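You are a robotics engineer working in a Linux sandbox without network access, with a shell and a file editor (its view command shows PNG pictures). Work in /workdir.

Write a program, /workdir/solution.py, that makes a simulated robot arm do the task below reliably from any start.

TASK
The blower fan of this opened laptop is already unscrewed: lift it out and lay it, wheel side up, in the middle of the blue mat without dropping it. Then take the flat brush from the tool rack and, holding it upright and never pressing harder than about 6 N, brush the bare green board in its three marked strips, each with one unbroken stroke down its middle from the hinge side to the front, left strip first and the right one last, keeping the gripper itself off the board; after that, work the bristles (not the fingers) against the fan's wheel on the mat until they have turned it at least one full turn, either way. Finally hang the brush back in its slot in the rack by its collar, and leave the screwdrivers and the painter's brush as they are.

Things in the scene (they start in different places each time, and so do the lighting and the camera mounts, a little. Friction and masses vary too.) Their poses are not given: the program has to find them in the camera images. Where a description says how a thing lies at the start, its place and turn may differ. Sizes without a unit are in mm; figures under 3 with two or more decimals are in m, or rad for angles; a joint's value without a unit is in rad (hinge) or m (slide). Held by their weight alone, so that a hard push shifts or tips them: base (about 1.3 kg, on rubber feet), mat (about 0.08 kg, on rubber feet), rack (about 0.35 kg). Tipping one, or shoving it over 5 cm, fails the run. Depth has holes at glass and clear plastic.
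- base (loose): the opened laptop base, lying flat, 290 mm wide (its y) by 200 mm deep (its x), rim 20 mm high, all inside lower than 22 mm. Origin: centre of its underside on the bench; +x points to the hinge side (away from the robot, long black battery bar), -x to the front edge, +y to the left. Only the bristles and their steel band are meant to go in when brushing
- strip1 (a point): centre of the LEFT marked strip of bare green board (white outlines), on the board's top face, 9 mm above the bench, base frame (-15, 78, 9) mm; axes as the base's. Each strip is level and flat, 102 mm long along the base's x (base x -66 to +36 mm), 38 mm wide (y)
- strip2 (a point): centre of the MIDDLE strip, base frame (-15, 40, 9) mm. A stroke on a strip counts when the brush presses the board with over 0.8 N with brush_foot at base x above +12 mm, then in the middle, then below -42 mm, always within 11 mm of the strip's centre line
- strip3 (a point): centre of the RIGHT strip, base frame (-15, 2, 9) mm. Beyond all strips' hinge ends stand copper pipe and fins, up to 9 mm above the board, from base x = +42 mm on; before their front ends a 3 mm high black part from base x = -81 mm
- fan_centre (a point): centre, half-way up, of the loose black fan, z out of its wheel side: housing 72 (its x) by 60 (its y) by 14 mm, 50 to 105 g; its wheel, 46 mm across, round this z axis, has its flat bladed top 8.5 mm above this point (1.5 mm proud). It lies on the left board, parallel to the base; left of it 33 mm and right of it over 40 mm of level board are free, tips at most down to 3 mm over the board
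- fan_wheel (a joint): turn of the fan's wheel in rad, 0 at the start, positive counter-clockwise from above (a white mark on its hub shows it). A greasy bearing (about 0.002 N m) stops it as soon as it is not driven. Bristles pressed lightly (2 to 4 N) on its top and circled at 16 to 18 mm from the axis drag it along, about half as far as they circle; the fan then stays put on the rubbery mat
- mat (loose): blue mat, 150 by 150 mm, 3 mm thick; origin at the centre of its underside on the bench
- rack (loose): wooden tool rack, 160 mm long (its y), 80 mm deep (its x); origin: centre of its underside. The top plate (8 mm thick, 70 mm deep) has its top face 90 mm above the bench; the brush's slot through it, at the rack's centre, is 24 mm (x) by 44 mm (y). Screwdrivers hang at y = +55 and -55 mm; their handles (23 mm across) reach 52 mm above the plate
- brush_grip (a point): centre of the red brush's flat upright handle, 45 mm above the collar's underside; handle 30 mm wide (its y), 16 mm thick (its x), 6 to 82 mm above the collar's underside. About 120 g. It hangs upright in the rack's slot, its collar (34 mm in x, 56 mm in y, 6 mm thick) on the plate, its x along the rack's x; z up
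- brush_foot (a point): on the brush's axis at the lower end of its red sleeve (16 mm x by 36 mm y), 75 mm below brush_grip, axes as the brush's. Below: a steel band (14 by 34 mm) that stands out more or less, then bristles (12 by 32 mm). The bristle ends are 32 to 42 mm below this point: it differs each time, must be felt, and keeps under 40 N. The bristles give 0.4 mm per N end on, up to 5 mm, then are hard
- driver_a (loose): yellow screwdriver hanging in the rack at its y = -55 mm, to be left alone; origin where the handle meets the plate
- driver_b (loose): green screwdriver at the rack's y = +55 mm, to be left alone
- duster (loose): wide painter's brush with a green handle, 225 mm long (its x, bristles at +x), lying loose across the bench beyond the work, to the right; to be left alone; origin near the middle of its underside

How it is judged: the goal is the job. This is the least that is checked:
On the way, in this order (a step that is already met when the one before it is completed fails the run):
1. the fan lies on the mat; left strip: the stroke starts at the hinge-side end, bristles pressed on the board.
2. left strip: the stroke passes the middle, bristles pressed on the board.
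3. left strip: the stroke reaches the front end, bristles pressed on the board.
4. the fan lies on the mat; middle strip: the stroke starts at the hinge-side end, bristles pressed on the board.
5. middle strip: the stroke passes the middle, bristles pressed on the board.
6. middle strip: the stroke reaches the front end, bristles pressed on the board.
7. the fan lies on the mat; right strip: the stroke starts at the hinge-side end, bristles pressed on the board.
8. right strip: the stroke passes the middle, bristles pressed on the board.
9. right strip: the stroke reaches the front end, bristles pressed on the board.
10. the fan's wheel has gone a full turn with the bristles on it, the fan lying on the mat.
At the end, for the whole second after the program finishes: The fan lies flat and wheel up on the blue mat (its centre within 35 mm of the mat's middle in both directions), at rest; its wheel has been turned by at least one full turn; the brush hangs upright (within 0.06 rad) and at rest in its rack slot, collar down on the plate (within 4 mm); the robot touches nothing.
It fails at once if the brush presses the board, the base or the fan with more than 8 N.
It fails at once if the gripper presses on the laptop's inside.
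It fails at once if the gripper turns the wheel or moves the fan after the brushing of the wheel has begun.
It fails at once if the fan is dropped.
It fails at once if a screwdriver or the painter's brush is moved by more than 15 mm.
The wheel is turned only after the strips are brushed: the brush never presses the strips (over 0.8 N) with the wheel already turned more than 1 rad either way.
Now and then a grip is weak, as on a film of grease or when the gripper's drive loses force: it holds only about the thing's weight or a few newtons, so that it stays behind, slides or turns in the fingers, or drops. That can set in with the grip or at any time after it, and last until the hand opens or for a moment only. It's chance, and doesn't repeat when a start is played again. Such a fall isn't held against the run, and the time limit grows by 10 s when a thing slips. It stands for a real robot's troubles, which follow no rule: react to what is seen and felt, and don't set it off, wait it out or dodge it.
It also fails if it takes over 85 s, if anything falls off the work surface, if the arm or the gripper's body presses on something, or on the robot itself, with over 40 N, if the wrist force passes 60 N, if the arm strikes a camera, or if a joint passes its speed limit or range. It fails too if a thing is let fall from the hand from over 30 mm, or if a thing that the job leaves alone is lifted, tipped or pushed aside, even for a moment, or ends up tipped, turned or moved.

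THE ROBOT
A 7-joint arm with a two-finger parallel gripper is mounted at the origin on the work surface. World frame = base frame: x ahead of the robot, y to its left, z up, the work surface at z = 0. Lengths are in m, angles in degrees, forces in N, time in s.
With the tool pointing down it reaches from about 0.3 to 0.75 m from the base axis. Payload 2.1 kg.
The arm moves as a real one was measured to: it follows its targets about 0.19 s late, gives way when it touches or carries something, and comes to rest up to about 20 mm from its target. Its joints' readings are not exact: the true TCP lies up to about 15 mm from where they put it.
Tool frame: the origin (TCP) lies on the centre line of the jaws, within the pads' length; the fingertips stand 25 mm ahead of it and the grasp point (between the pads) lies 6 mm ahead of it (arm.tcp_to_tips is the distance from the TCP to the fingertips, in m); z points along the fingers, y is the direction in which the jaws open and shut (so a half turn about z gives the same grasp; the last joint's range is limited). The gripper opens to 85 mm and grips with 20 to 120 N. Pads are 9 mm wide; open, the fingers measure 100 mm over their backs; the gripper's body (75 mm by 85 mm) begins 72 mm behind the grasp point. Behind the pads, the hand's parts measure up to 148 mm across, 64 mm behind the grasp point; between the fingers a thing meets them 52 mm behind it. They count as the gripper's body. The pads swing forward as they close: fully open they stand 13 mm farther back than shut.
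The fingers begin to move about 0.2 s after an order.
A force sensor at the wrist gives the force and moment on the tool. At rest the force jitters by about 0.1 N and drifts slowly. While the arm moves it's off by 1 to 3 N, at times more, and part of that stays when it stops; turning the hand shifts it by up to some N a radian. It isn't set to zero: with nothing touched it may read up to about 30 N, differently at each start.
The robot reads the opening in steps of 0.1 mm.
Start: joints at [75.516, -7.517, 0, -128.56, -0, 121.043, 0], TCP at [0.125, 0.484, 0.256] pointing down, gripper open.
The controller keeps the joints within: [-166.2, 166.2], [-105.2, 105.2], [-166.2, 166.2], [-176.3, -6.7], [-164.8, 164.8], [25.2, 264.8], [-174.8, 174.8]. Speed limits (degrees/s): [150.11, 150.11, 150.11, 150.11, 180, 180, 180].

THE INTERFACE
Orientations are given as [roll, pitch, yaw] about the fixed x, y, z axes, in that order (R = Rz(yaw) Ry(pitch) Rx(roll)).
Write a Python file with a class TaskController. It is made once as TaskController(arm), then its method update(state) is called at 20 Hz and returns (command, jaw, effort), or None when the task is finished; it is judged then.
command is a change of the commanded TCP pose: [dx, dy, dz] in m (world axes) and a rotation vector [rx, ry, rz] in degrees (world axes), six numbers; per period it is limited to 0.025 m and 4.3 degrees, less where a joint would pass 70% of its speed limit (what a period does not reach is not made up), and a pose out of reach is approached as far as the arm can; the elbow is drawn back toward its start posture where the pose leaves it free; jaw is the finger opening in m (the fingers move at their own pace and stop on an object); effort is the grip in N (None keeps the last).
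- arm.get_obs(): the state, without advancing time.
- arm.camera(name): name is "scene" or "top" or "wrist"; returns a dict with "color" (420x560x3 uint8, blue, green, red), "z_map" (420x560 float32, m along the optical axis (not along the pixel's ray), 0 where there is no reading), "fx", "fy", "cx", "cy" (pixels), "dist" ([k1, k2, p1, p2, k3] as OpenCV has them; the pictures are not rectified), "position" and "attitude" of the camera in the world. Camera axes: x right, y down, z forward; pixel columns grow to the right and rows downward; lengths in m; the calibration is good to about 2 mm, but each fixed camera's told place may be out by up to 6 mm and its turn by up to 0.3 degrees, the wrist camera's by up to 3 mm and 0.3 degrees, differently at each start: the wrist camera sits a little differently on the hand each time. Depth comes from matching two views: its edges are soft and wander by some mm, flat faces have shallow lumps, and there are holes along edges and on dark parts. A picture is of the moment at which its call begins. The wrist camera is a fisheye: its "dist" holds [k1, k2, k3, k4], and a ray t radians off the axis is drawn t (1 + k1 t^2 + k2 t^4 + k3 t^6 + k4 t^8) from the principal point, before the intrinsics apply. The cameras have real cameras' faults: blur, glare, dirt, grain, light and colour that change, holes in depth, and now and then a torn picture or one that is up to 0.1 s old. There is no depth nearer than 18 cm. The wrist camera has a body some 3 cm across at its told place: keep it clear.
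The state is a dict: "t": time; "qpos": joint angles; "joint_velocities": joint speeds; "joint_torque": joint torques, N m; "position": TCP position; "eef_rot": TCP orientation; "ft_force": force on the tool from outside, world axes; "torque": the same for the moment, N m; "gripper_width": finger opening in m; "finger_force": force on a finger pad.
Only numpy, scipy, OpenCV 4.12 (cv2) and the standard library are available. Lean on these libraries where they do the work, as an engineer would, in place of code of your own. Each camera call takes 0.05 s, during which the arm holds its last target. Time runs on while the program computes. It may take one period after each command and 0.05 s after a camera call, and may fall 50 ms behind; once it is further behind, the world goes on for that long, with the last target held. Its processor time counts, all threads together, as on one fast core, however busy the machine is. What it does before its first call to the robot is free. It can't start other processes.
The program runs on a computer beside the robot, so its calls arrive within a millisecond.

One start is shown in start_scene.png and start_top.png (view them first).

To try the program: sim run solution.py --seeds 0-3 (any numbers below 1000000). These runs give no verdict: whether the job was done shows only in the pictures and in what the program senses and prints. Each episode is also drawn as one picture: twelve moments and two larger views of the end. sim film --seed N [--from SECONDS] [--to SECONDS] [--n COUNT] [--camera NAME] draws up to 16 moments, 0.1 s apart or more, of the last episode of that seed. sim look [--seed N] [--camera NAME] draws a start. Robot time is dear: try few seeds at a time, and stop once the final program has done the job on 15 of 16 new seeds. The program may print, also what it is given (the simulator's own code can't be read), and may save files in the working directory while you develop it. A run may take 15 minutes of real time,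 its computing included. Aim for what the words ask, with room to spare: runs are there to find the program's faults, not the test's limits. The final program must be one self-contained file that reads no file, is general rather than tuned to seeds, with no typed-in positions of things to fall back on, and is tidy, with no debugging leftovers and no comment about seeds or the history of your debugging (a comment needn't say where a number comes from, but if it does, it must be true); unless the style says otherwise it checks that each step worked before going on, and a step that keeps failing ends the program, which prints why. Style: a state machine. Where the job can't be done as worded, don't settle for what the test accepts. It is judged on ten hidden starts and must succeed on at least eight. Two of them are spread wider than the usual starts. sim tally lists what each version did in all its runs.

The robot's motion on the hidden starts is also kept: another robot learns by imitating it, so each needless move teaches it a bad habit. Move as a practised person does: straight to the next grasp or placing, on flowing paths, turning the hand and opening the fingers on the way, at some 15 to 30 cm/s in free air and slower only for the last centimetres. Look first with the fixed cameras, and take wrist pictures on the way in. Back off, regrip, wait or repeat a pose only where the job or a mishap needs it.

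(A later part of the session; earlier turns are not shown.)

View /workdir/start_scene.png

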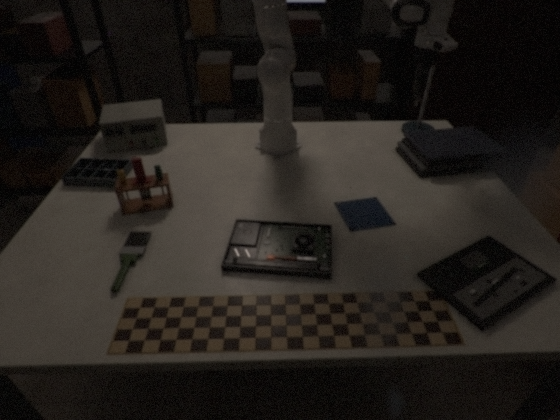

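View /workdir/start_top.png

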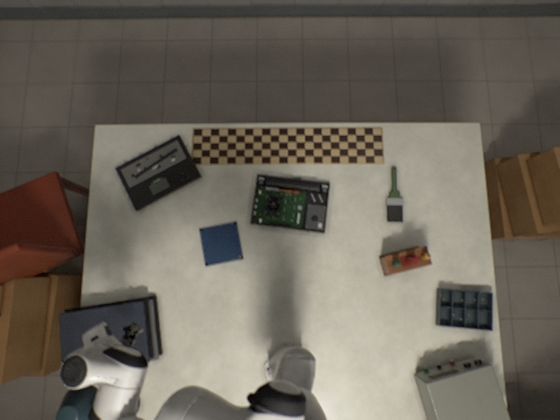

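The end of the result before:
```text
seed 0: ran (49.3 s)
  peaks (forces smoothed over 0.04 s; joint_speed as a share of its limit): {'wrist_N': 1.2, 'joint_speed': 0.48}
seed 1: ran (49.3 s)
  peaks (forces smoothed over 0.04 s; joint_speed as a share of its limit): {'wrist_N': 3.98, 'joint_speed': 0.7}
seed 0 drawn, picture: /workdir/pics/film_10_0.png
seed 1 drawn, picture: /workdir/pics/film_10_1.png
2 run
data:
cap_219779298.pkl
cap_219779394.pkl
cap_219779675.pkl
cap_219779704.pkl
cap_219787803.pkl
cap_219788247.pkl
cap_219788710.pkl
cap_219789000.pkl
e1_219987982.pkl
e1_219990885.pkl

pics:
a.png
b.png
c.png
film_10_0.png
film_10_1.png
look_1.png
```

```bash
cd /workdir; python3 -c "import matplotlib; print(matplotlib.__version__)"; cat > dev/v2.py <<'E'
import pickle,glob,cv2,numpy as np
for j,f in enumerate(sorted(glob.glob('data/e1_*.pkl'))):
    log,pics,o=pickle.load(open(f,'rb'))
    ims=[p[2]['color'] for p in pics[1:]]
    print([(p[0],round(p[1]['gripper_width'],4)) for p in pics])
    sel=[1,2,3,5,8,10,11,12,13,14,0,7]
    ims=[ims[i] for i in sel]
    cv2.imwrite('pics/w%d.png'%j,np.vstack([np.hstack(ims[i:i+3]) for i in range(0,12,3)]))
E
python3 dev/v2.py
```

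View /workdir/pics/w0.png

View /workdir/pics/w1.png

View /workdir/pics/film_10_0.png

```text
[('top', 0.0854), ('start', 0.0854), ('base', 0.085), ('base', 0.085), ('base', 0.085), ('jaw', 0.07), ('jaw', 0.06), ('jaw', 0.04), ('jaw', 0.016), ('jaw', 0.0), ('jaw', 0.085), ('base90', 0.085), ('mat', 0.085), ('rack', 0.085), ('rack', 0.085), ('rack', 0.085)]
[('top', 0.0854), ('start', 0.0854), ('base', 0.085), ('base', 0.085), ('base', 0.085), ('jaw', 0.07), ('jaw', 0.06), ('jaw', 0.04), ('jaw', 0.016), ('jaw', 0.0), ('jaw', 0.085), ('base90', 0.085), ('mat', 0.085), ('rack', 0.085), ('rack', 0.085), ('rack', 0.085)]
Traceback (most recent call last):
  File "<string>", line 1, in <module>
    import matplotlib; print(matplotlib.__version__)
    ^^^^^^^^^^^^^^^^^
ModuleNotFoundError: No module named 'matplotlib'
```

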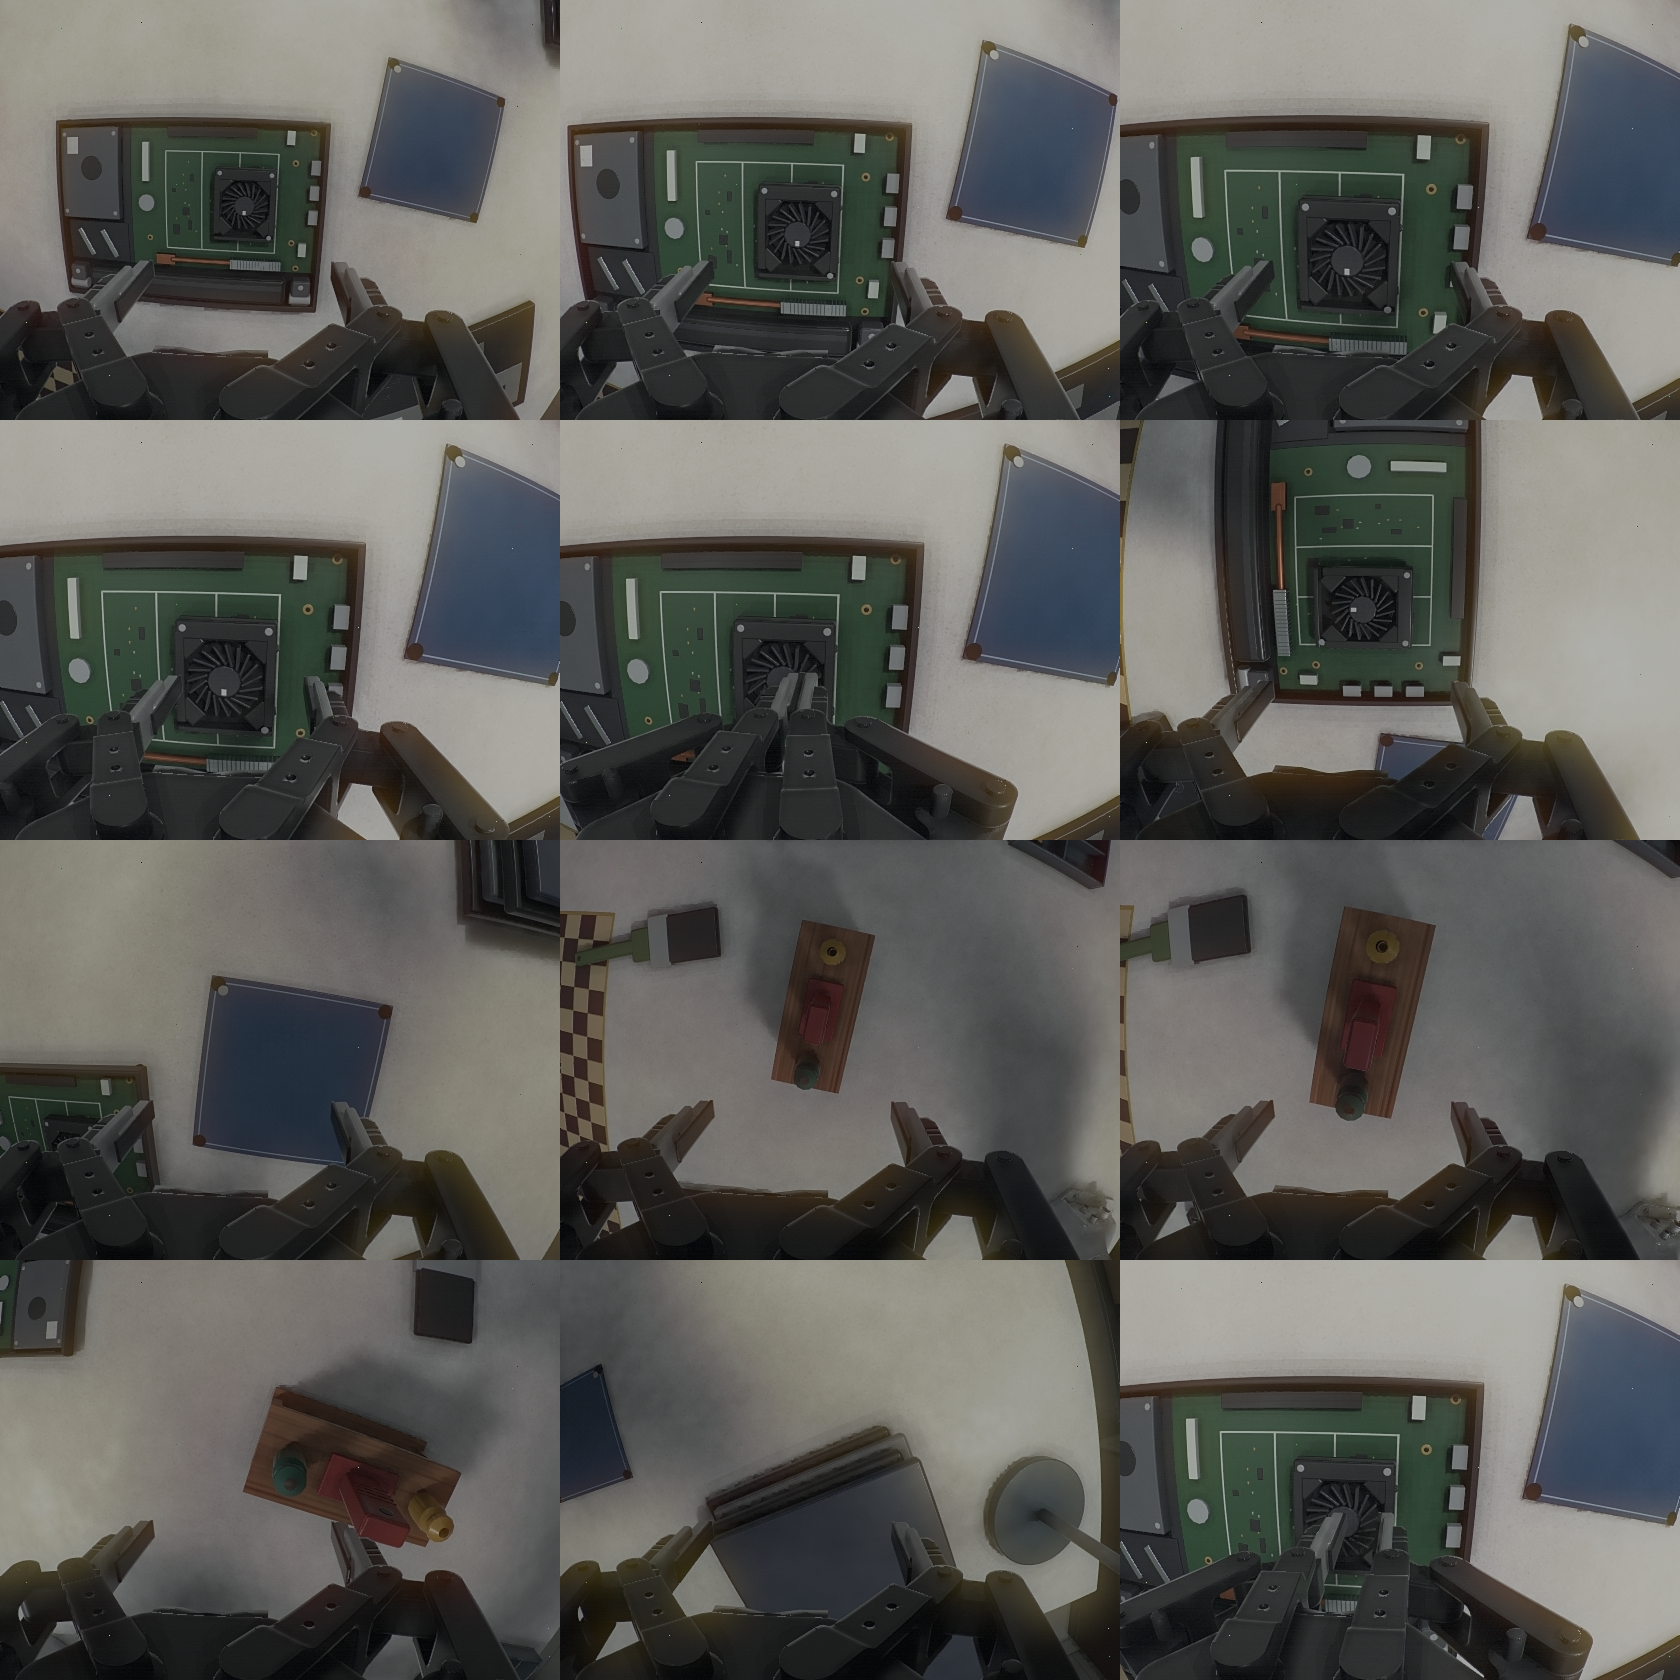

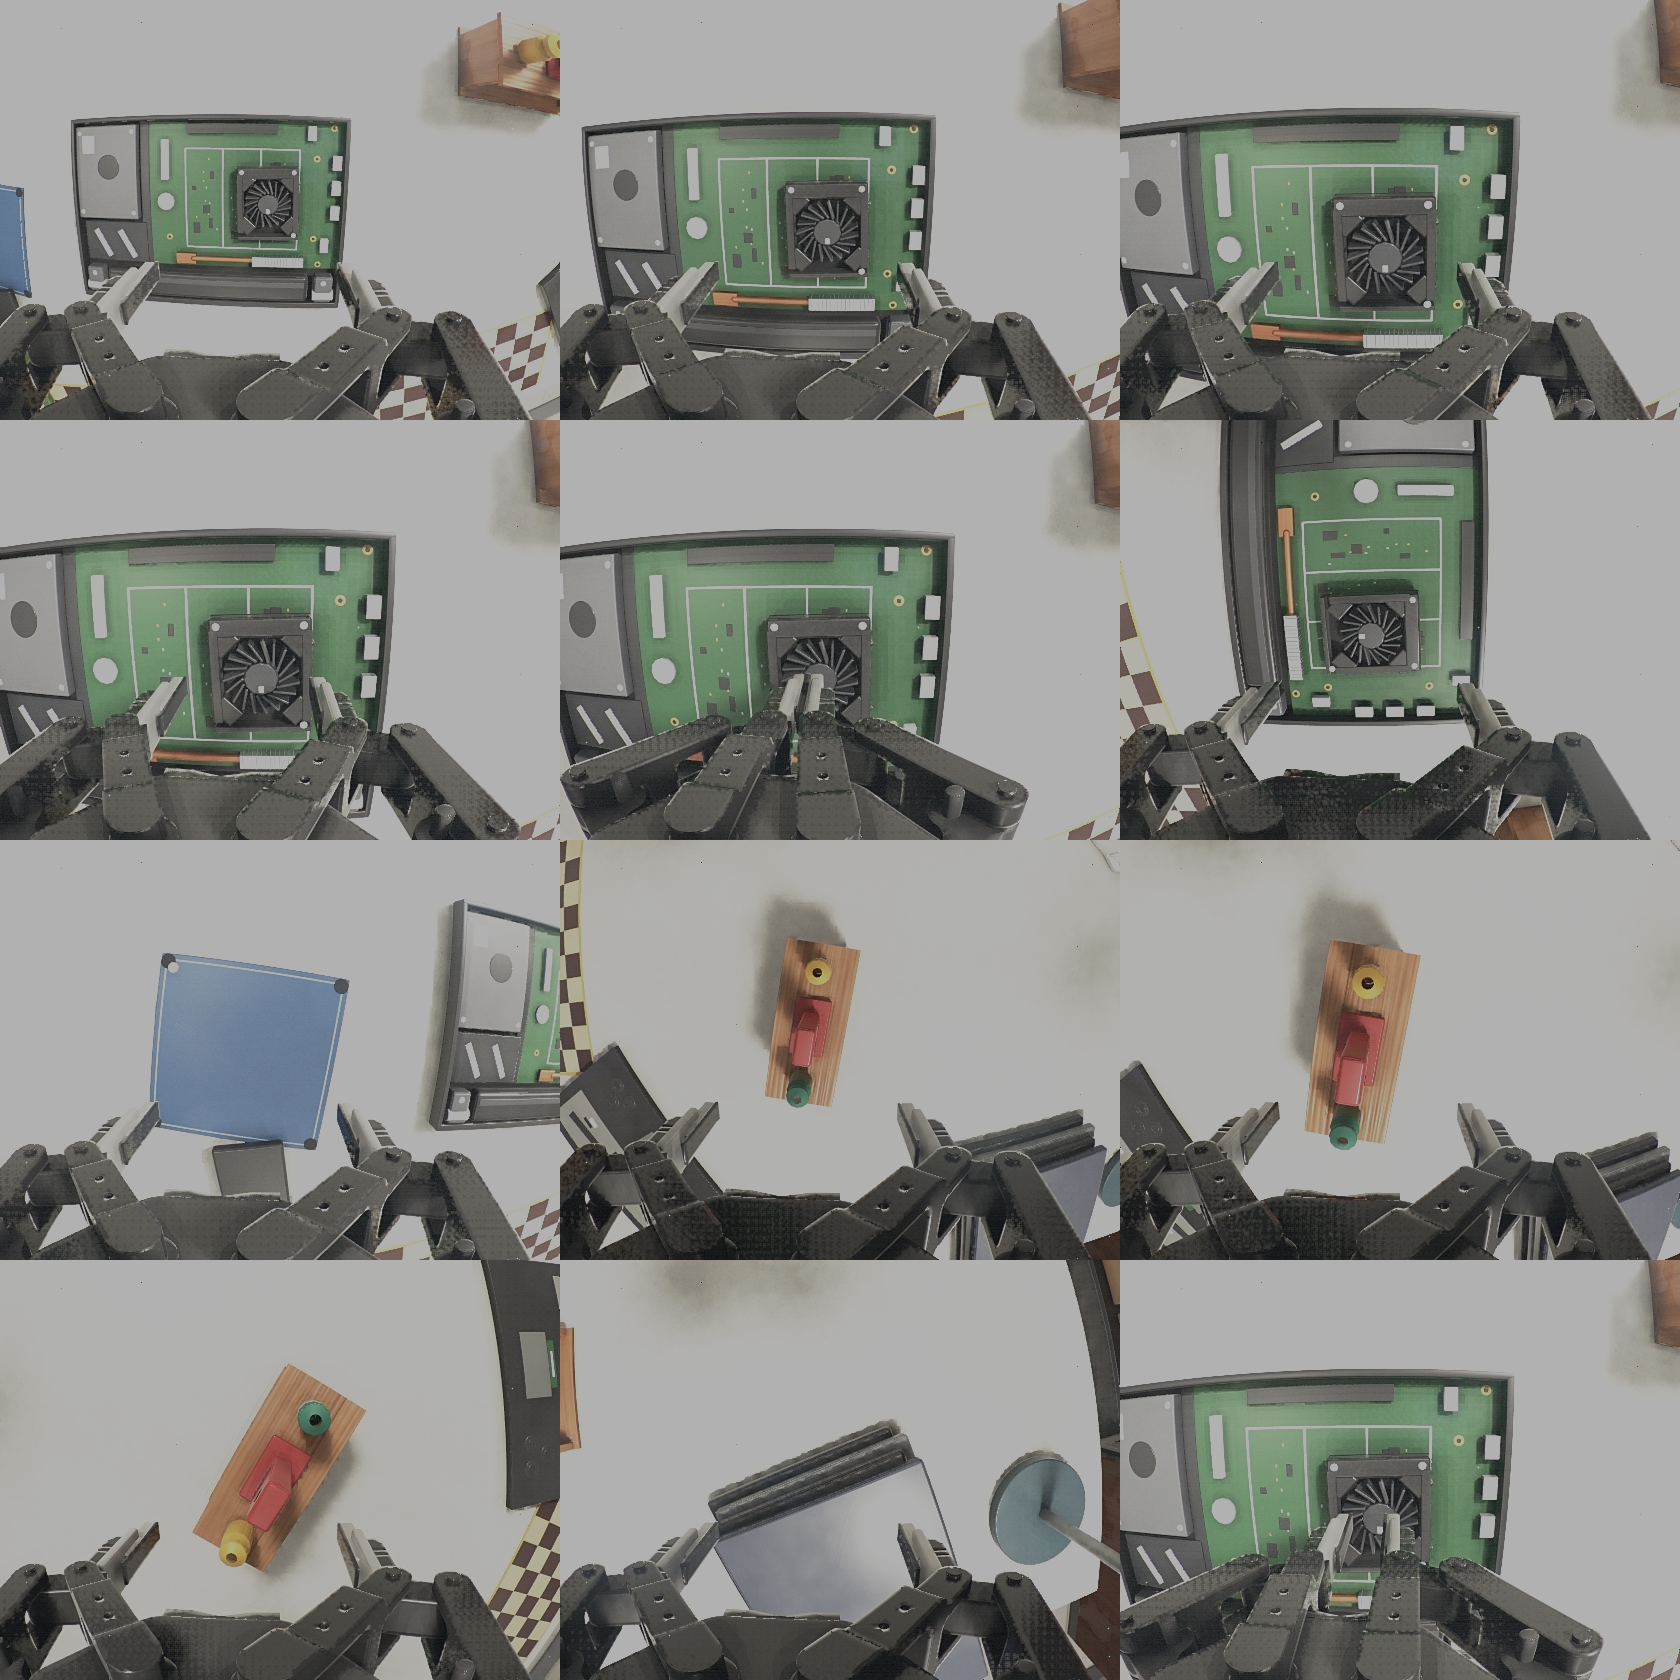

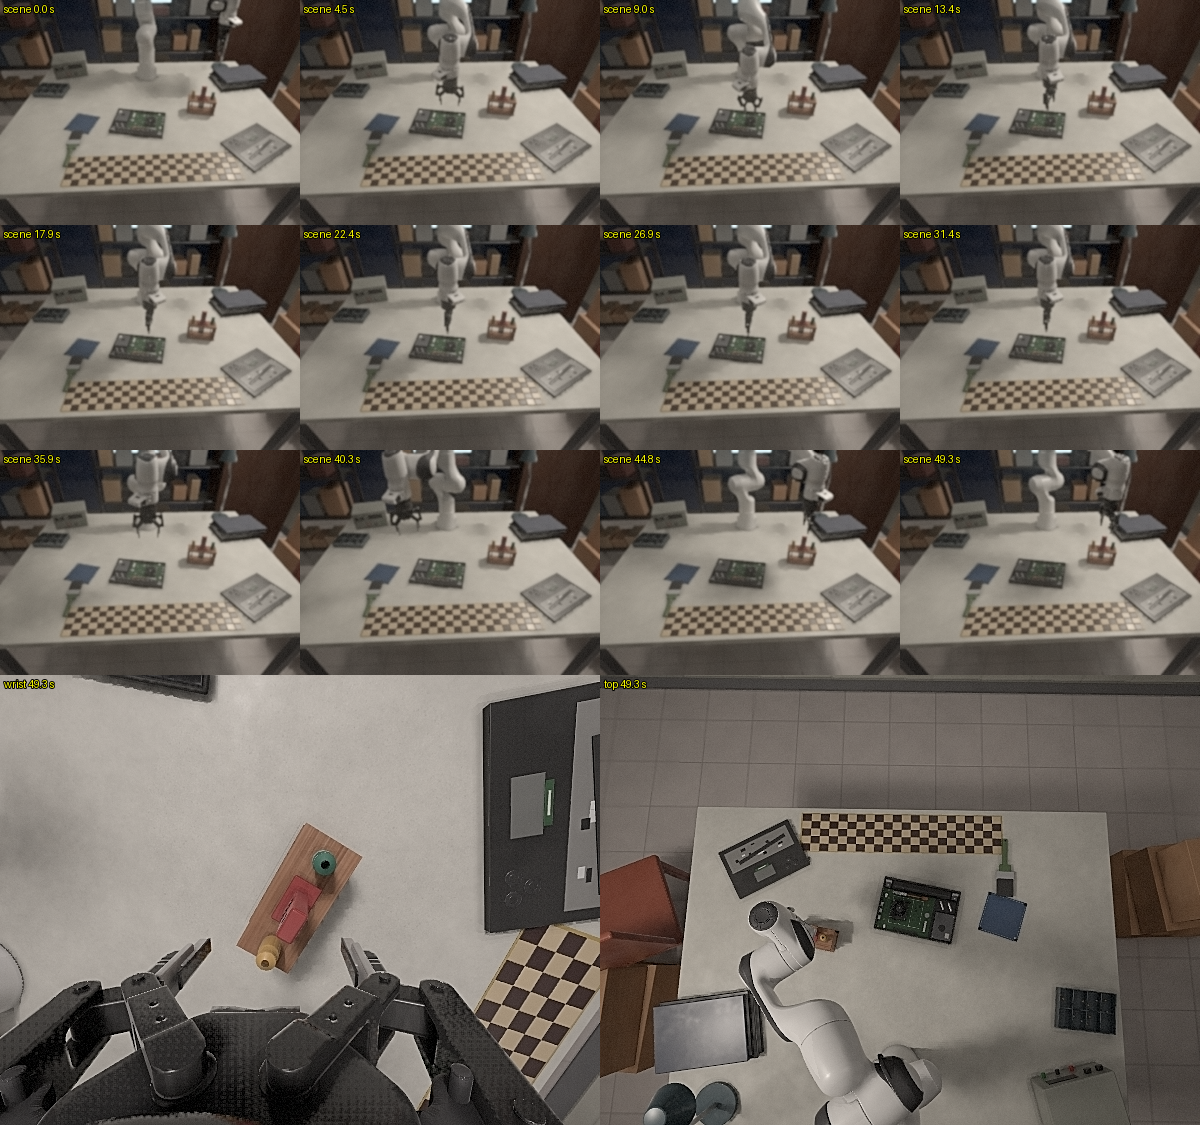

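```bash
cd /workdir; cat > dev/plot.py <<'E'
import cv2,numpy as np
COL=[(0,0,220),(0,150,0),(220,0,0),(0,150,200),(180,0,180),(150,150,0),(0,0,0)]
def plot(fn,t,panels,W=1700,H=230,marks=()):
    out=[]
    t=np.asarray(t)
    for name,Y,*lim in panels:
        Y=np.asarray(Y,float).reshape(len(t),-1); im=np.full((H,W,3),255,np.uint8)
        lo,hi=lim[0] if lim else (np.nanmin(Y),np.nanmax(Y)+1e-9)
        X=lambda x:(50+(x-t[0])/(t[-1]-t[0])*(W-60)); Yy=lambda y:H-15-(np.clip(y,lo,hi)-lo)/(hi-lo)*(H-30)
        st=10**np.floor(np.log10((hi-lo)/2.5)); st*= 1 if (hi-lo)/st<12 else 2
        for g in np.arange(np.ceil(lo/st)*st,hi+1e-9,st):
            cv2.line(im,(50,int(Yy(g))),(W,int(Yy(g))),(150,)*3 if abs(g)<1e-9 else (225,)*3); cv2.putText(im,'%g'%round(g,4),(2,int(Yy(g))+4),0,.4,(0,0,0))
        for g in np.arange(np.ceil(t[0]),t[-1],1 if t[-1]-t[0]<45 else 2):
            cv2.line(im,(int(X(g)),0),(int(X(g)),H-12),(225,)*3); cv2.putText(im,'%d'%g,(int(X(g))-5,H-2),0,.4,(0,0,0))
        for i,(tm,lb) in enumerate(marks):
            cv2.line(im,(int(X(tm)),0),(int(X(tm)),H-12),(180,180,255))
            if not out: cv2.putText(im,lb,(int(X(tm))+2,28+12*(i%3)),0,.38,(0,0,120))
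        for k in range(Y.shape[1]):
            ok=np.isfinite(Y[:,k])
            cv2.polylines(im,[(np.c_[X(t[ok]),Yy(Y[ok,k])]*16).astype(np.int32)],False,COL[k%7],1,cv2.LINE_AA,4)
        cv2.putText(im,name,(55,13),0,.5,(0,0,0)); out.append(im)
    cv2.imwrite(fn,np.vstack(out))
E
cat > dev/v3.py <<'E'
import pickle,glob,numpy as np,sys
sys.path.insert(0,'dev'); from plot import plot
from scipy.spatial.transform import Rotation as R
for j,f in enumerate(sorted(glob.glob('data/e1_*.pkl'))):
    log,pics,o=pickle.load(open(f,'rb'))
    log=[l for l in log if l['t']<35]
    A=lambda k:np.array([l[k] for l in log]); t=A('t')
    er=np.degrees((R.from_euler('xyz',A('eef_rot'),degrees=True)*R.from_rotvec(A('cr')).inv()).as_rotvec())
    i0=np.argmax(A('tag')=='ramp0')
    plot('pics/d%d.png'%j,t,[('pos',np.c_[A('position'),A('cp')][:,[0,1,2,3,4,5]]*1e3-np.tile(A('cp')[i0],2)*1e3,(-40,30)),('err',(A('position')-A('cp'))*1e3,(-20,20)),('rot err',er,(-3,3)),('F',A('ft_force')-A('ft_force')[0]),('T',A('torque')-A('torque')[0]),('w',A('gripper_width')*1e3)],H=280)
E
python3 dev/v3.py
```

View /workdir/pics/d0.png

View /workdir/pics/d1.png

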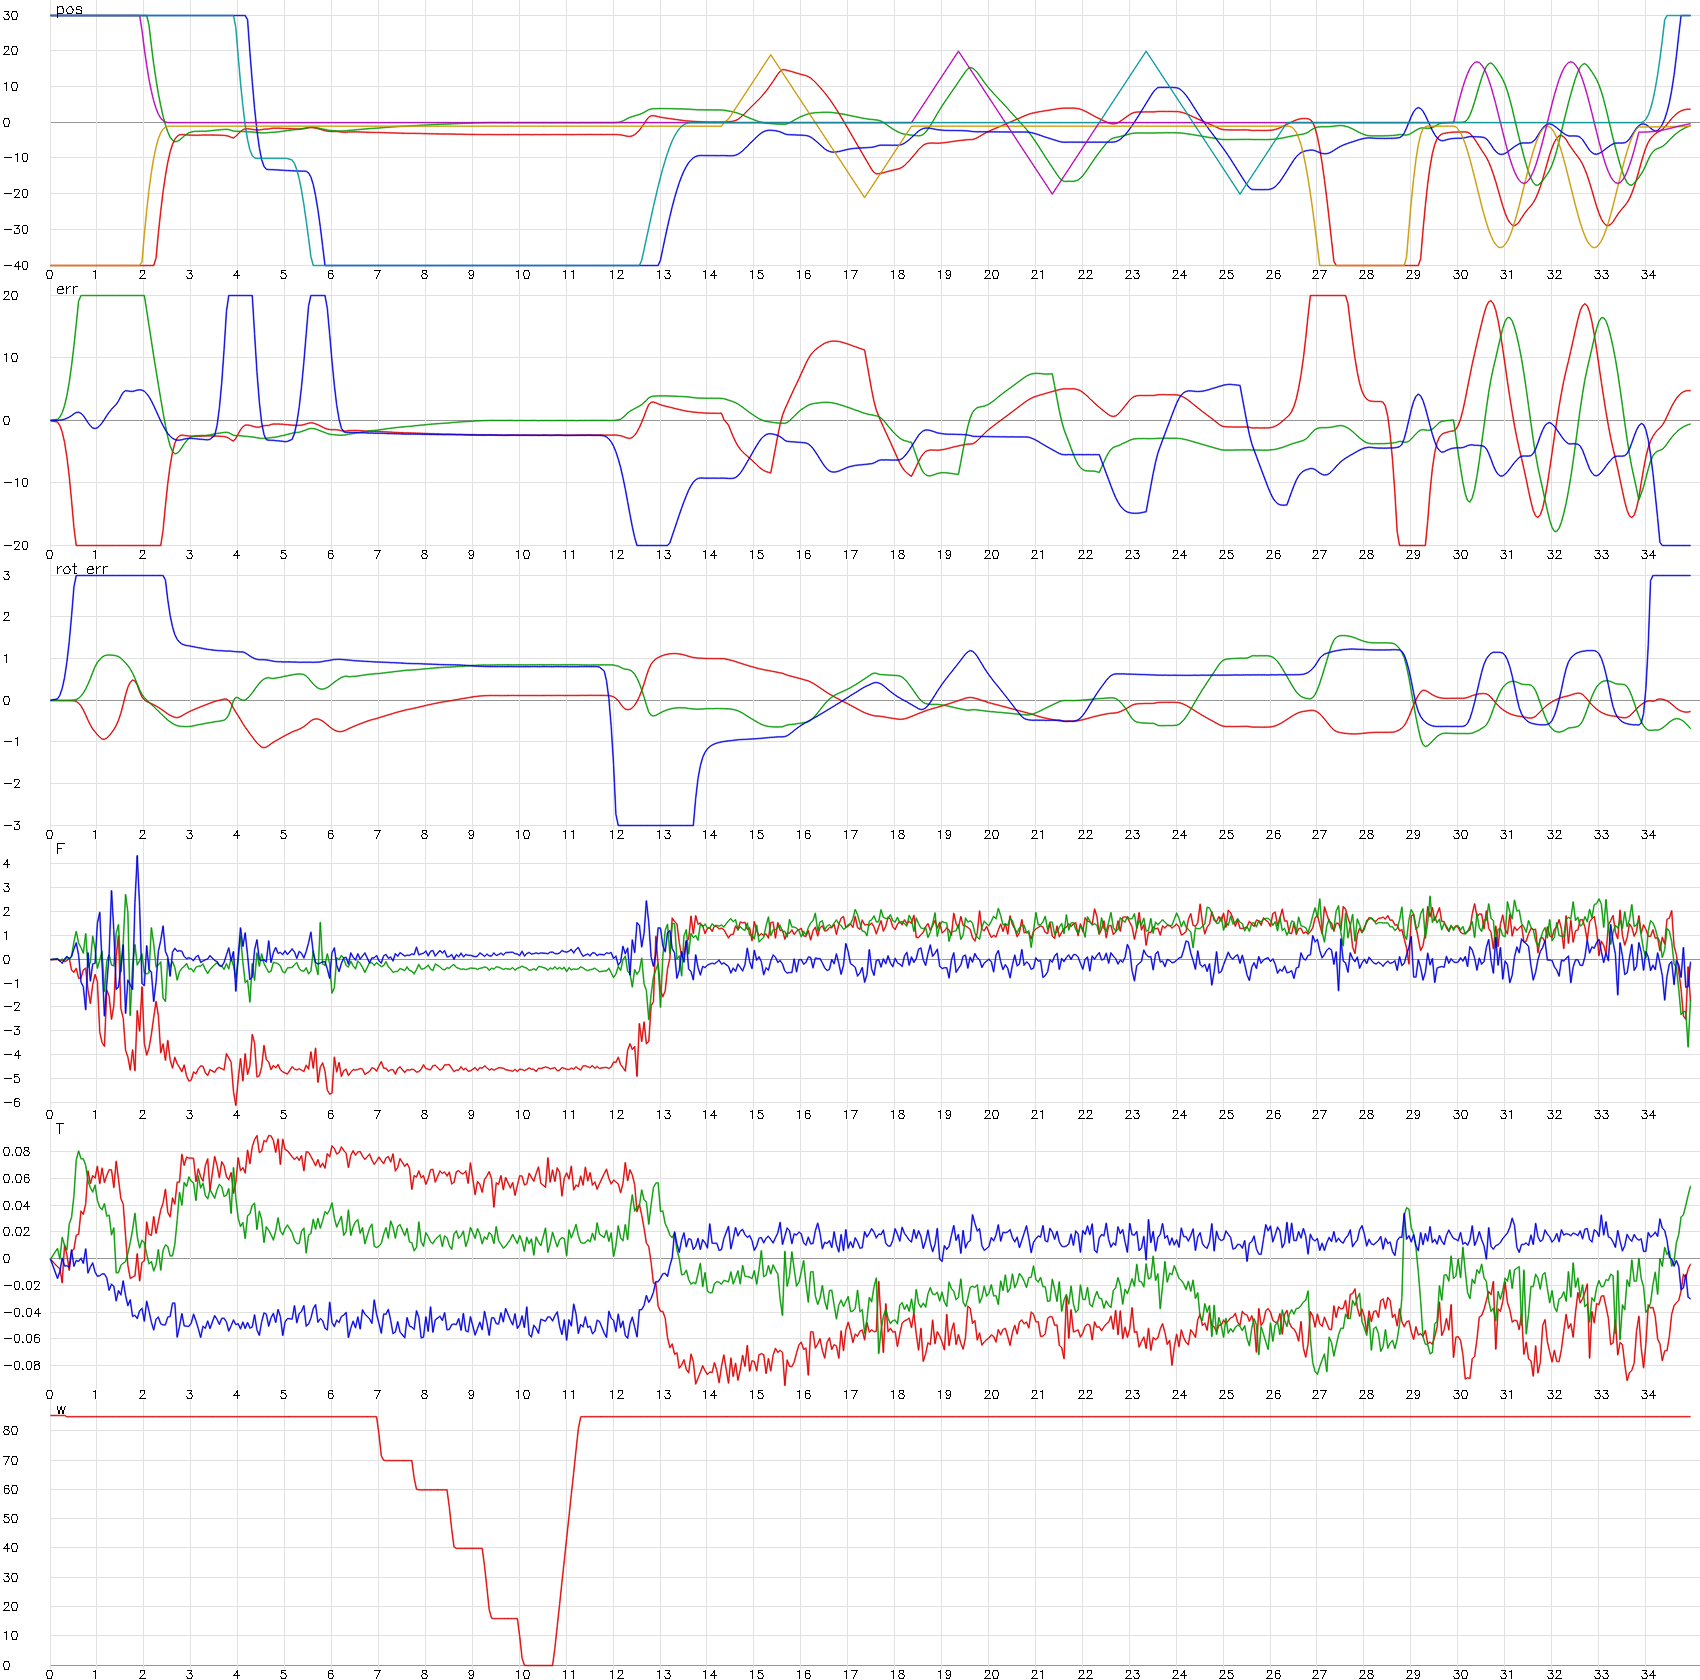

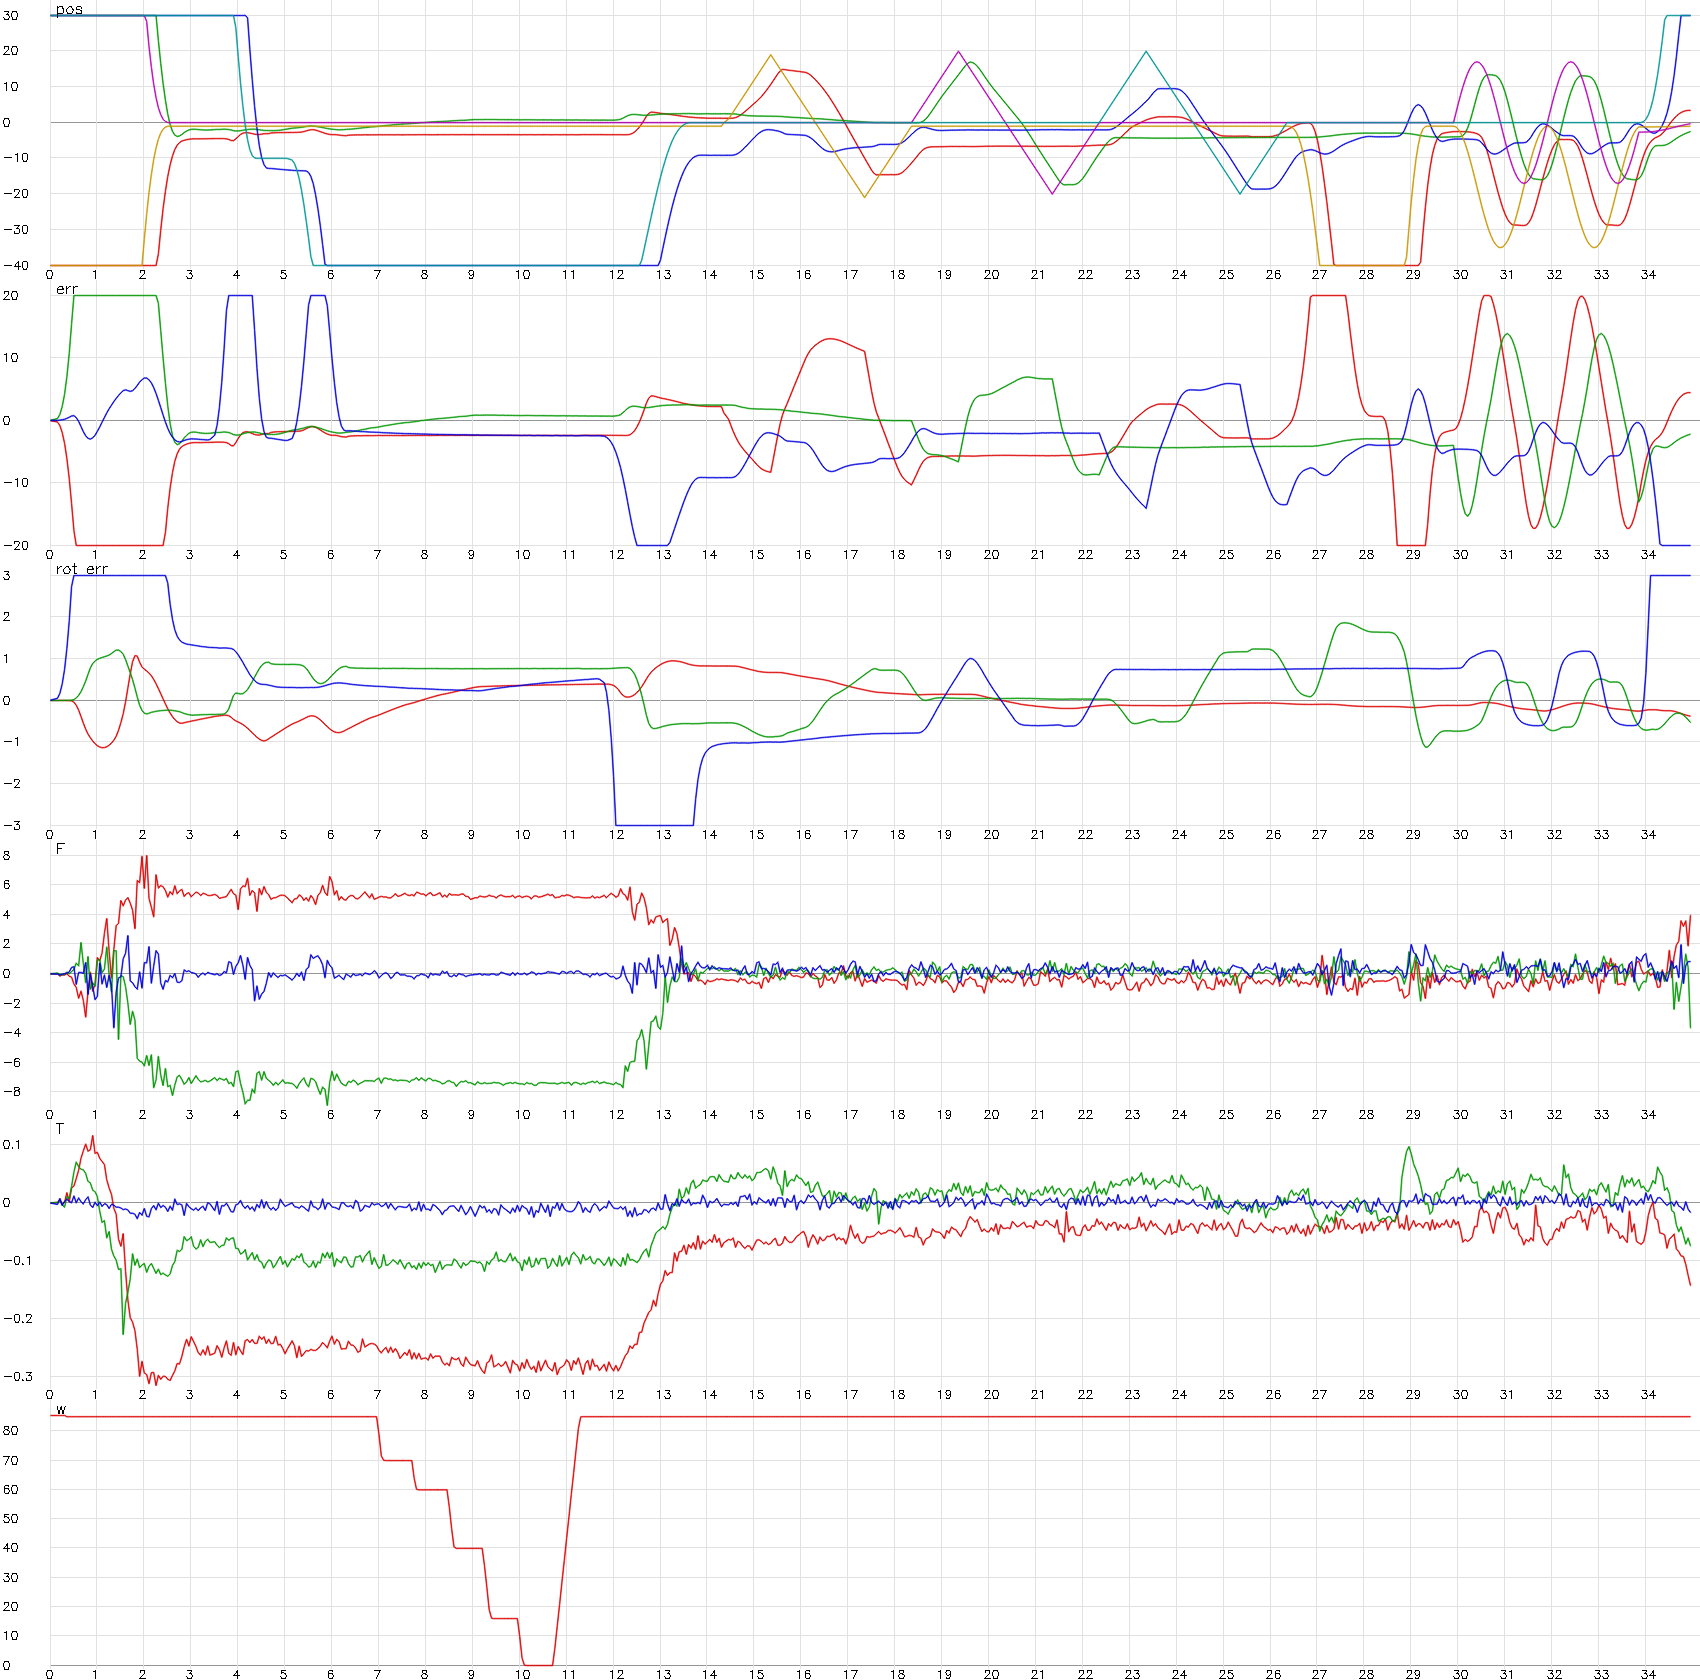

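```bash
cd /workdir; cat > dev/kin.py <<'E'
import numpy as np
from scipy.spatial.transform import Rotation as R
DH=[(0,.333,0),(0,0,-1),(0,.316,1),(.0825,0,1),(-.0825,.384,-1),(0,0,1),(.088,0,1)]
def frames(q):
    T=np.eye(4); out=[]
    for (a,d,al),t in zip(DH,q):
        ca,sa=(1,0) if al==0 else (0,al); c,s=np.cos(t),np.sin(t)
        T=T@np.array([[c,-s,0,a],[s*ca,c*ca,-sa,-d*sa],[s*sa,c*sa,ca,d*ca],[0,0,0,1]]); out.append(T)
    return np.array(out)
L=0.107+0.15
def fk(q,L=None):
    F=frames(q); p=F[-1,:3,3]+F[-1,:3,2]*(globals()['L'] if L is None else L)
    J=np.r_[np.cross(F[:,:3,2],p-F[:,:3,3]).T,F[:,:3,2].T]
    return p,F[-1,:3,:3],J
E
cat > dev/v4.py <<'E'
import pickle,glob,numpy as np,sys
sys.path.insert(0,'dev'); from plot import plot; from kin import *
np.set_printoptions(precision=4,suppress=True)
f=sorted(glob.glob('data/e1_*.pkl'))[1]
log,pics,o=pickle.load(open(f,'rb'))
for l in log[::200]:
    p,Rm,J=fk(np.radians(l['qpos']),0)
    print(Rm.T@(l['position']-p),R.from_matrix(Rm.T@R.from_euler('xyz',l['eef_rot'],degrees=True).as_matrix()).as_rotvec(degrees=True),l['qpos'])
log=[l for l in log if 6<l['t']<35]
A=lambda k:np.array([l[k] for l in log]); t=A('t')
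i0=np.argmax(A('tag')=='ramp0')
plot('pics/d0.png',t,[('q',A('qpos')-A('qpos')[i0],(-5,5)),('v',A('joint_velocities'),(-8,8)),('tau',A('joint_torque')-A('joint_torque')[i0],(-3,3))],H=400)
print(np.unique(np.round(np.diff(t),3),return_counts=True))
E
python3 dev/v4.py
```

View /workdir/pics/d0.png

```text
[ 0.     -0.      0.2734] [ 0. -0. -0.] [  75.5152   -7.2413    0.0012 -128.5273   -0.      121.0529    0.0012]
[-0.     -0.      0.2734] [ 0. -0.  0.] [   1.6901   15.9453   -2.2081 -127.0673    1.5801  142.2207    9.2033]
[0.     0.     0.2734] [0. 0. 0.] [  -0.9704    8.1134    0.6464 -126.8185   -0.2303  134.8786  -78.333 ]
[ 0.     -0.      0.2734] [0. 0. 0.] [   0.1544    8.3831    0.7614 -127.4181   -0.2314  136.0132  -78.8006]
[ 0.     -0.      0.2734] [ 0.  0. -0.] [ -17.6513   -5.6323    9.4646 -122.8685    1.3571  115.6483  -43.2726]
(array([0.05, 0.1 ]), array([562,   8]))
```

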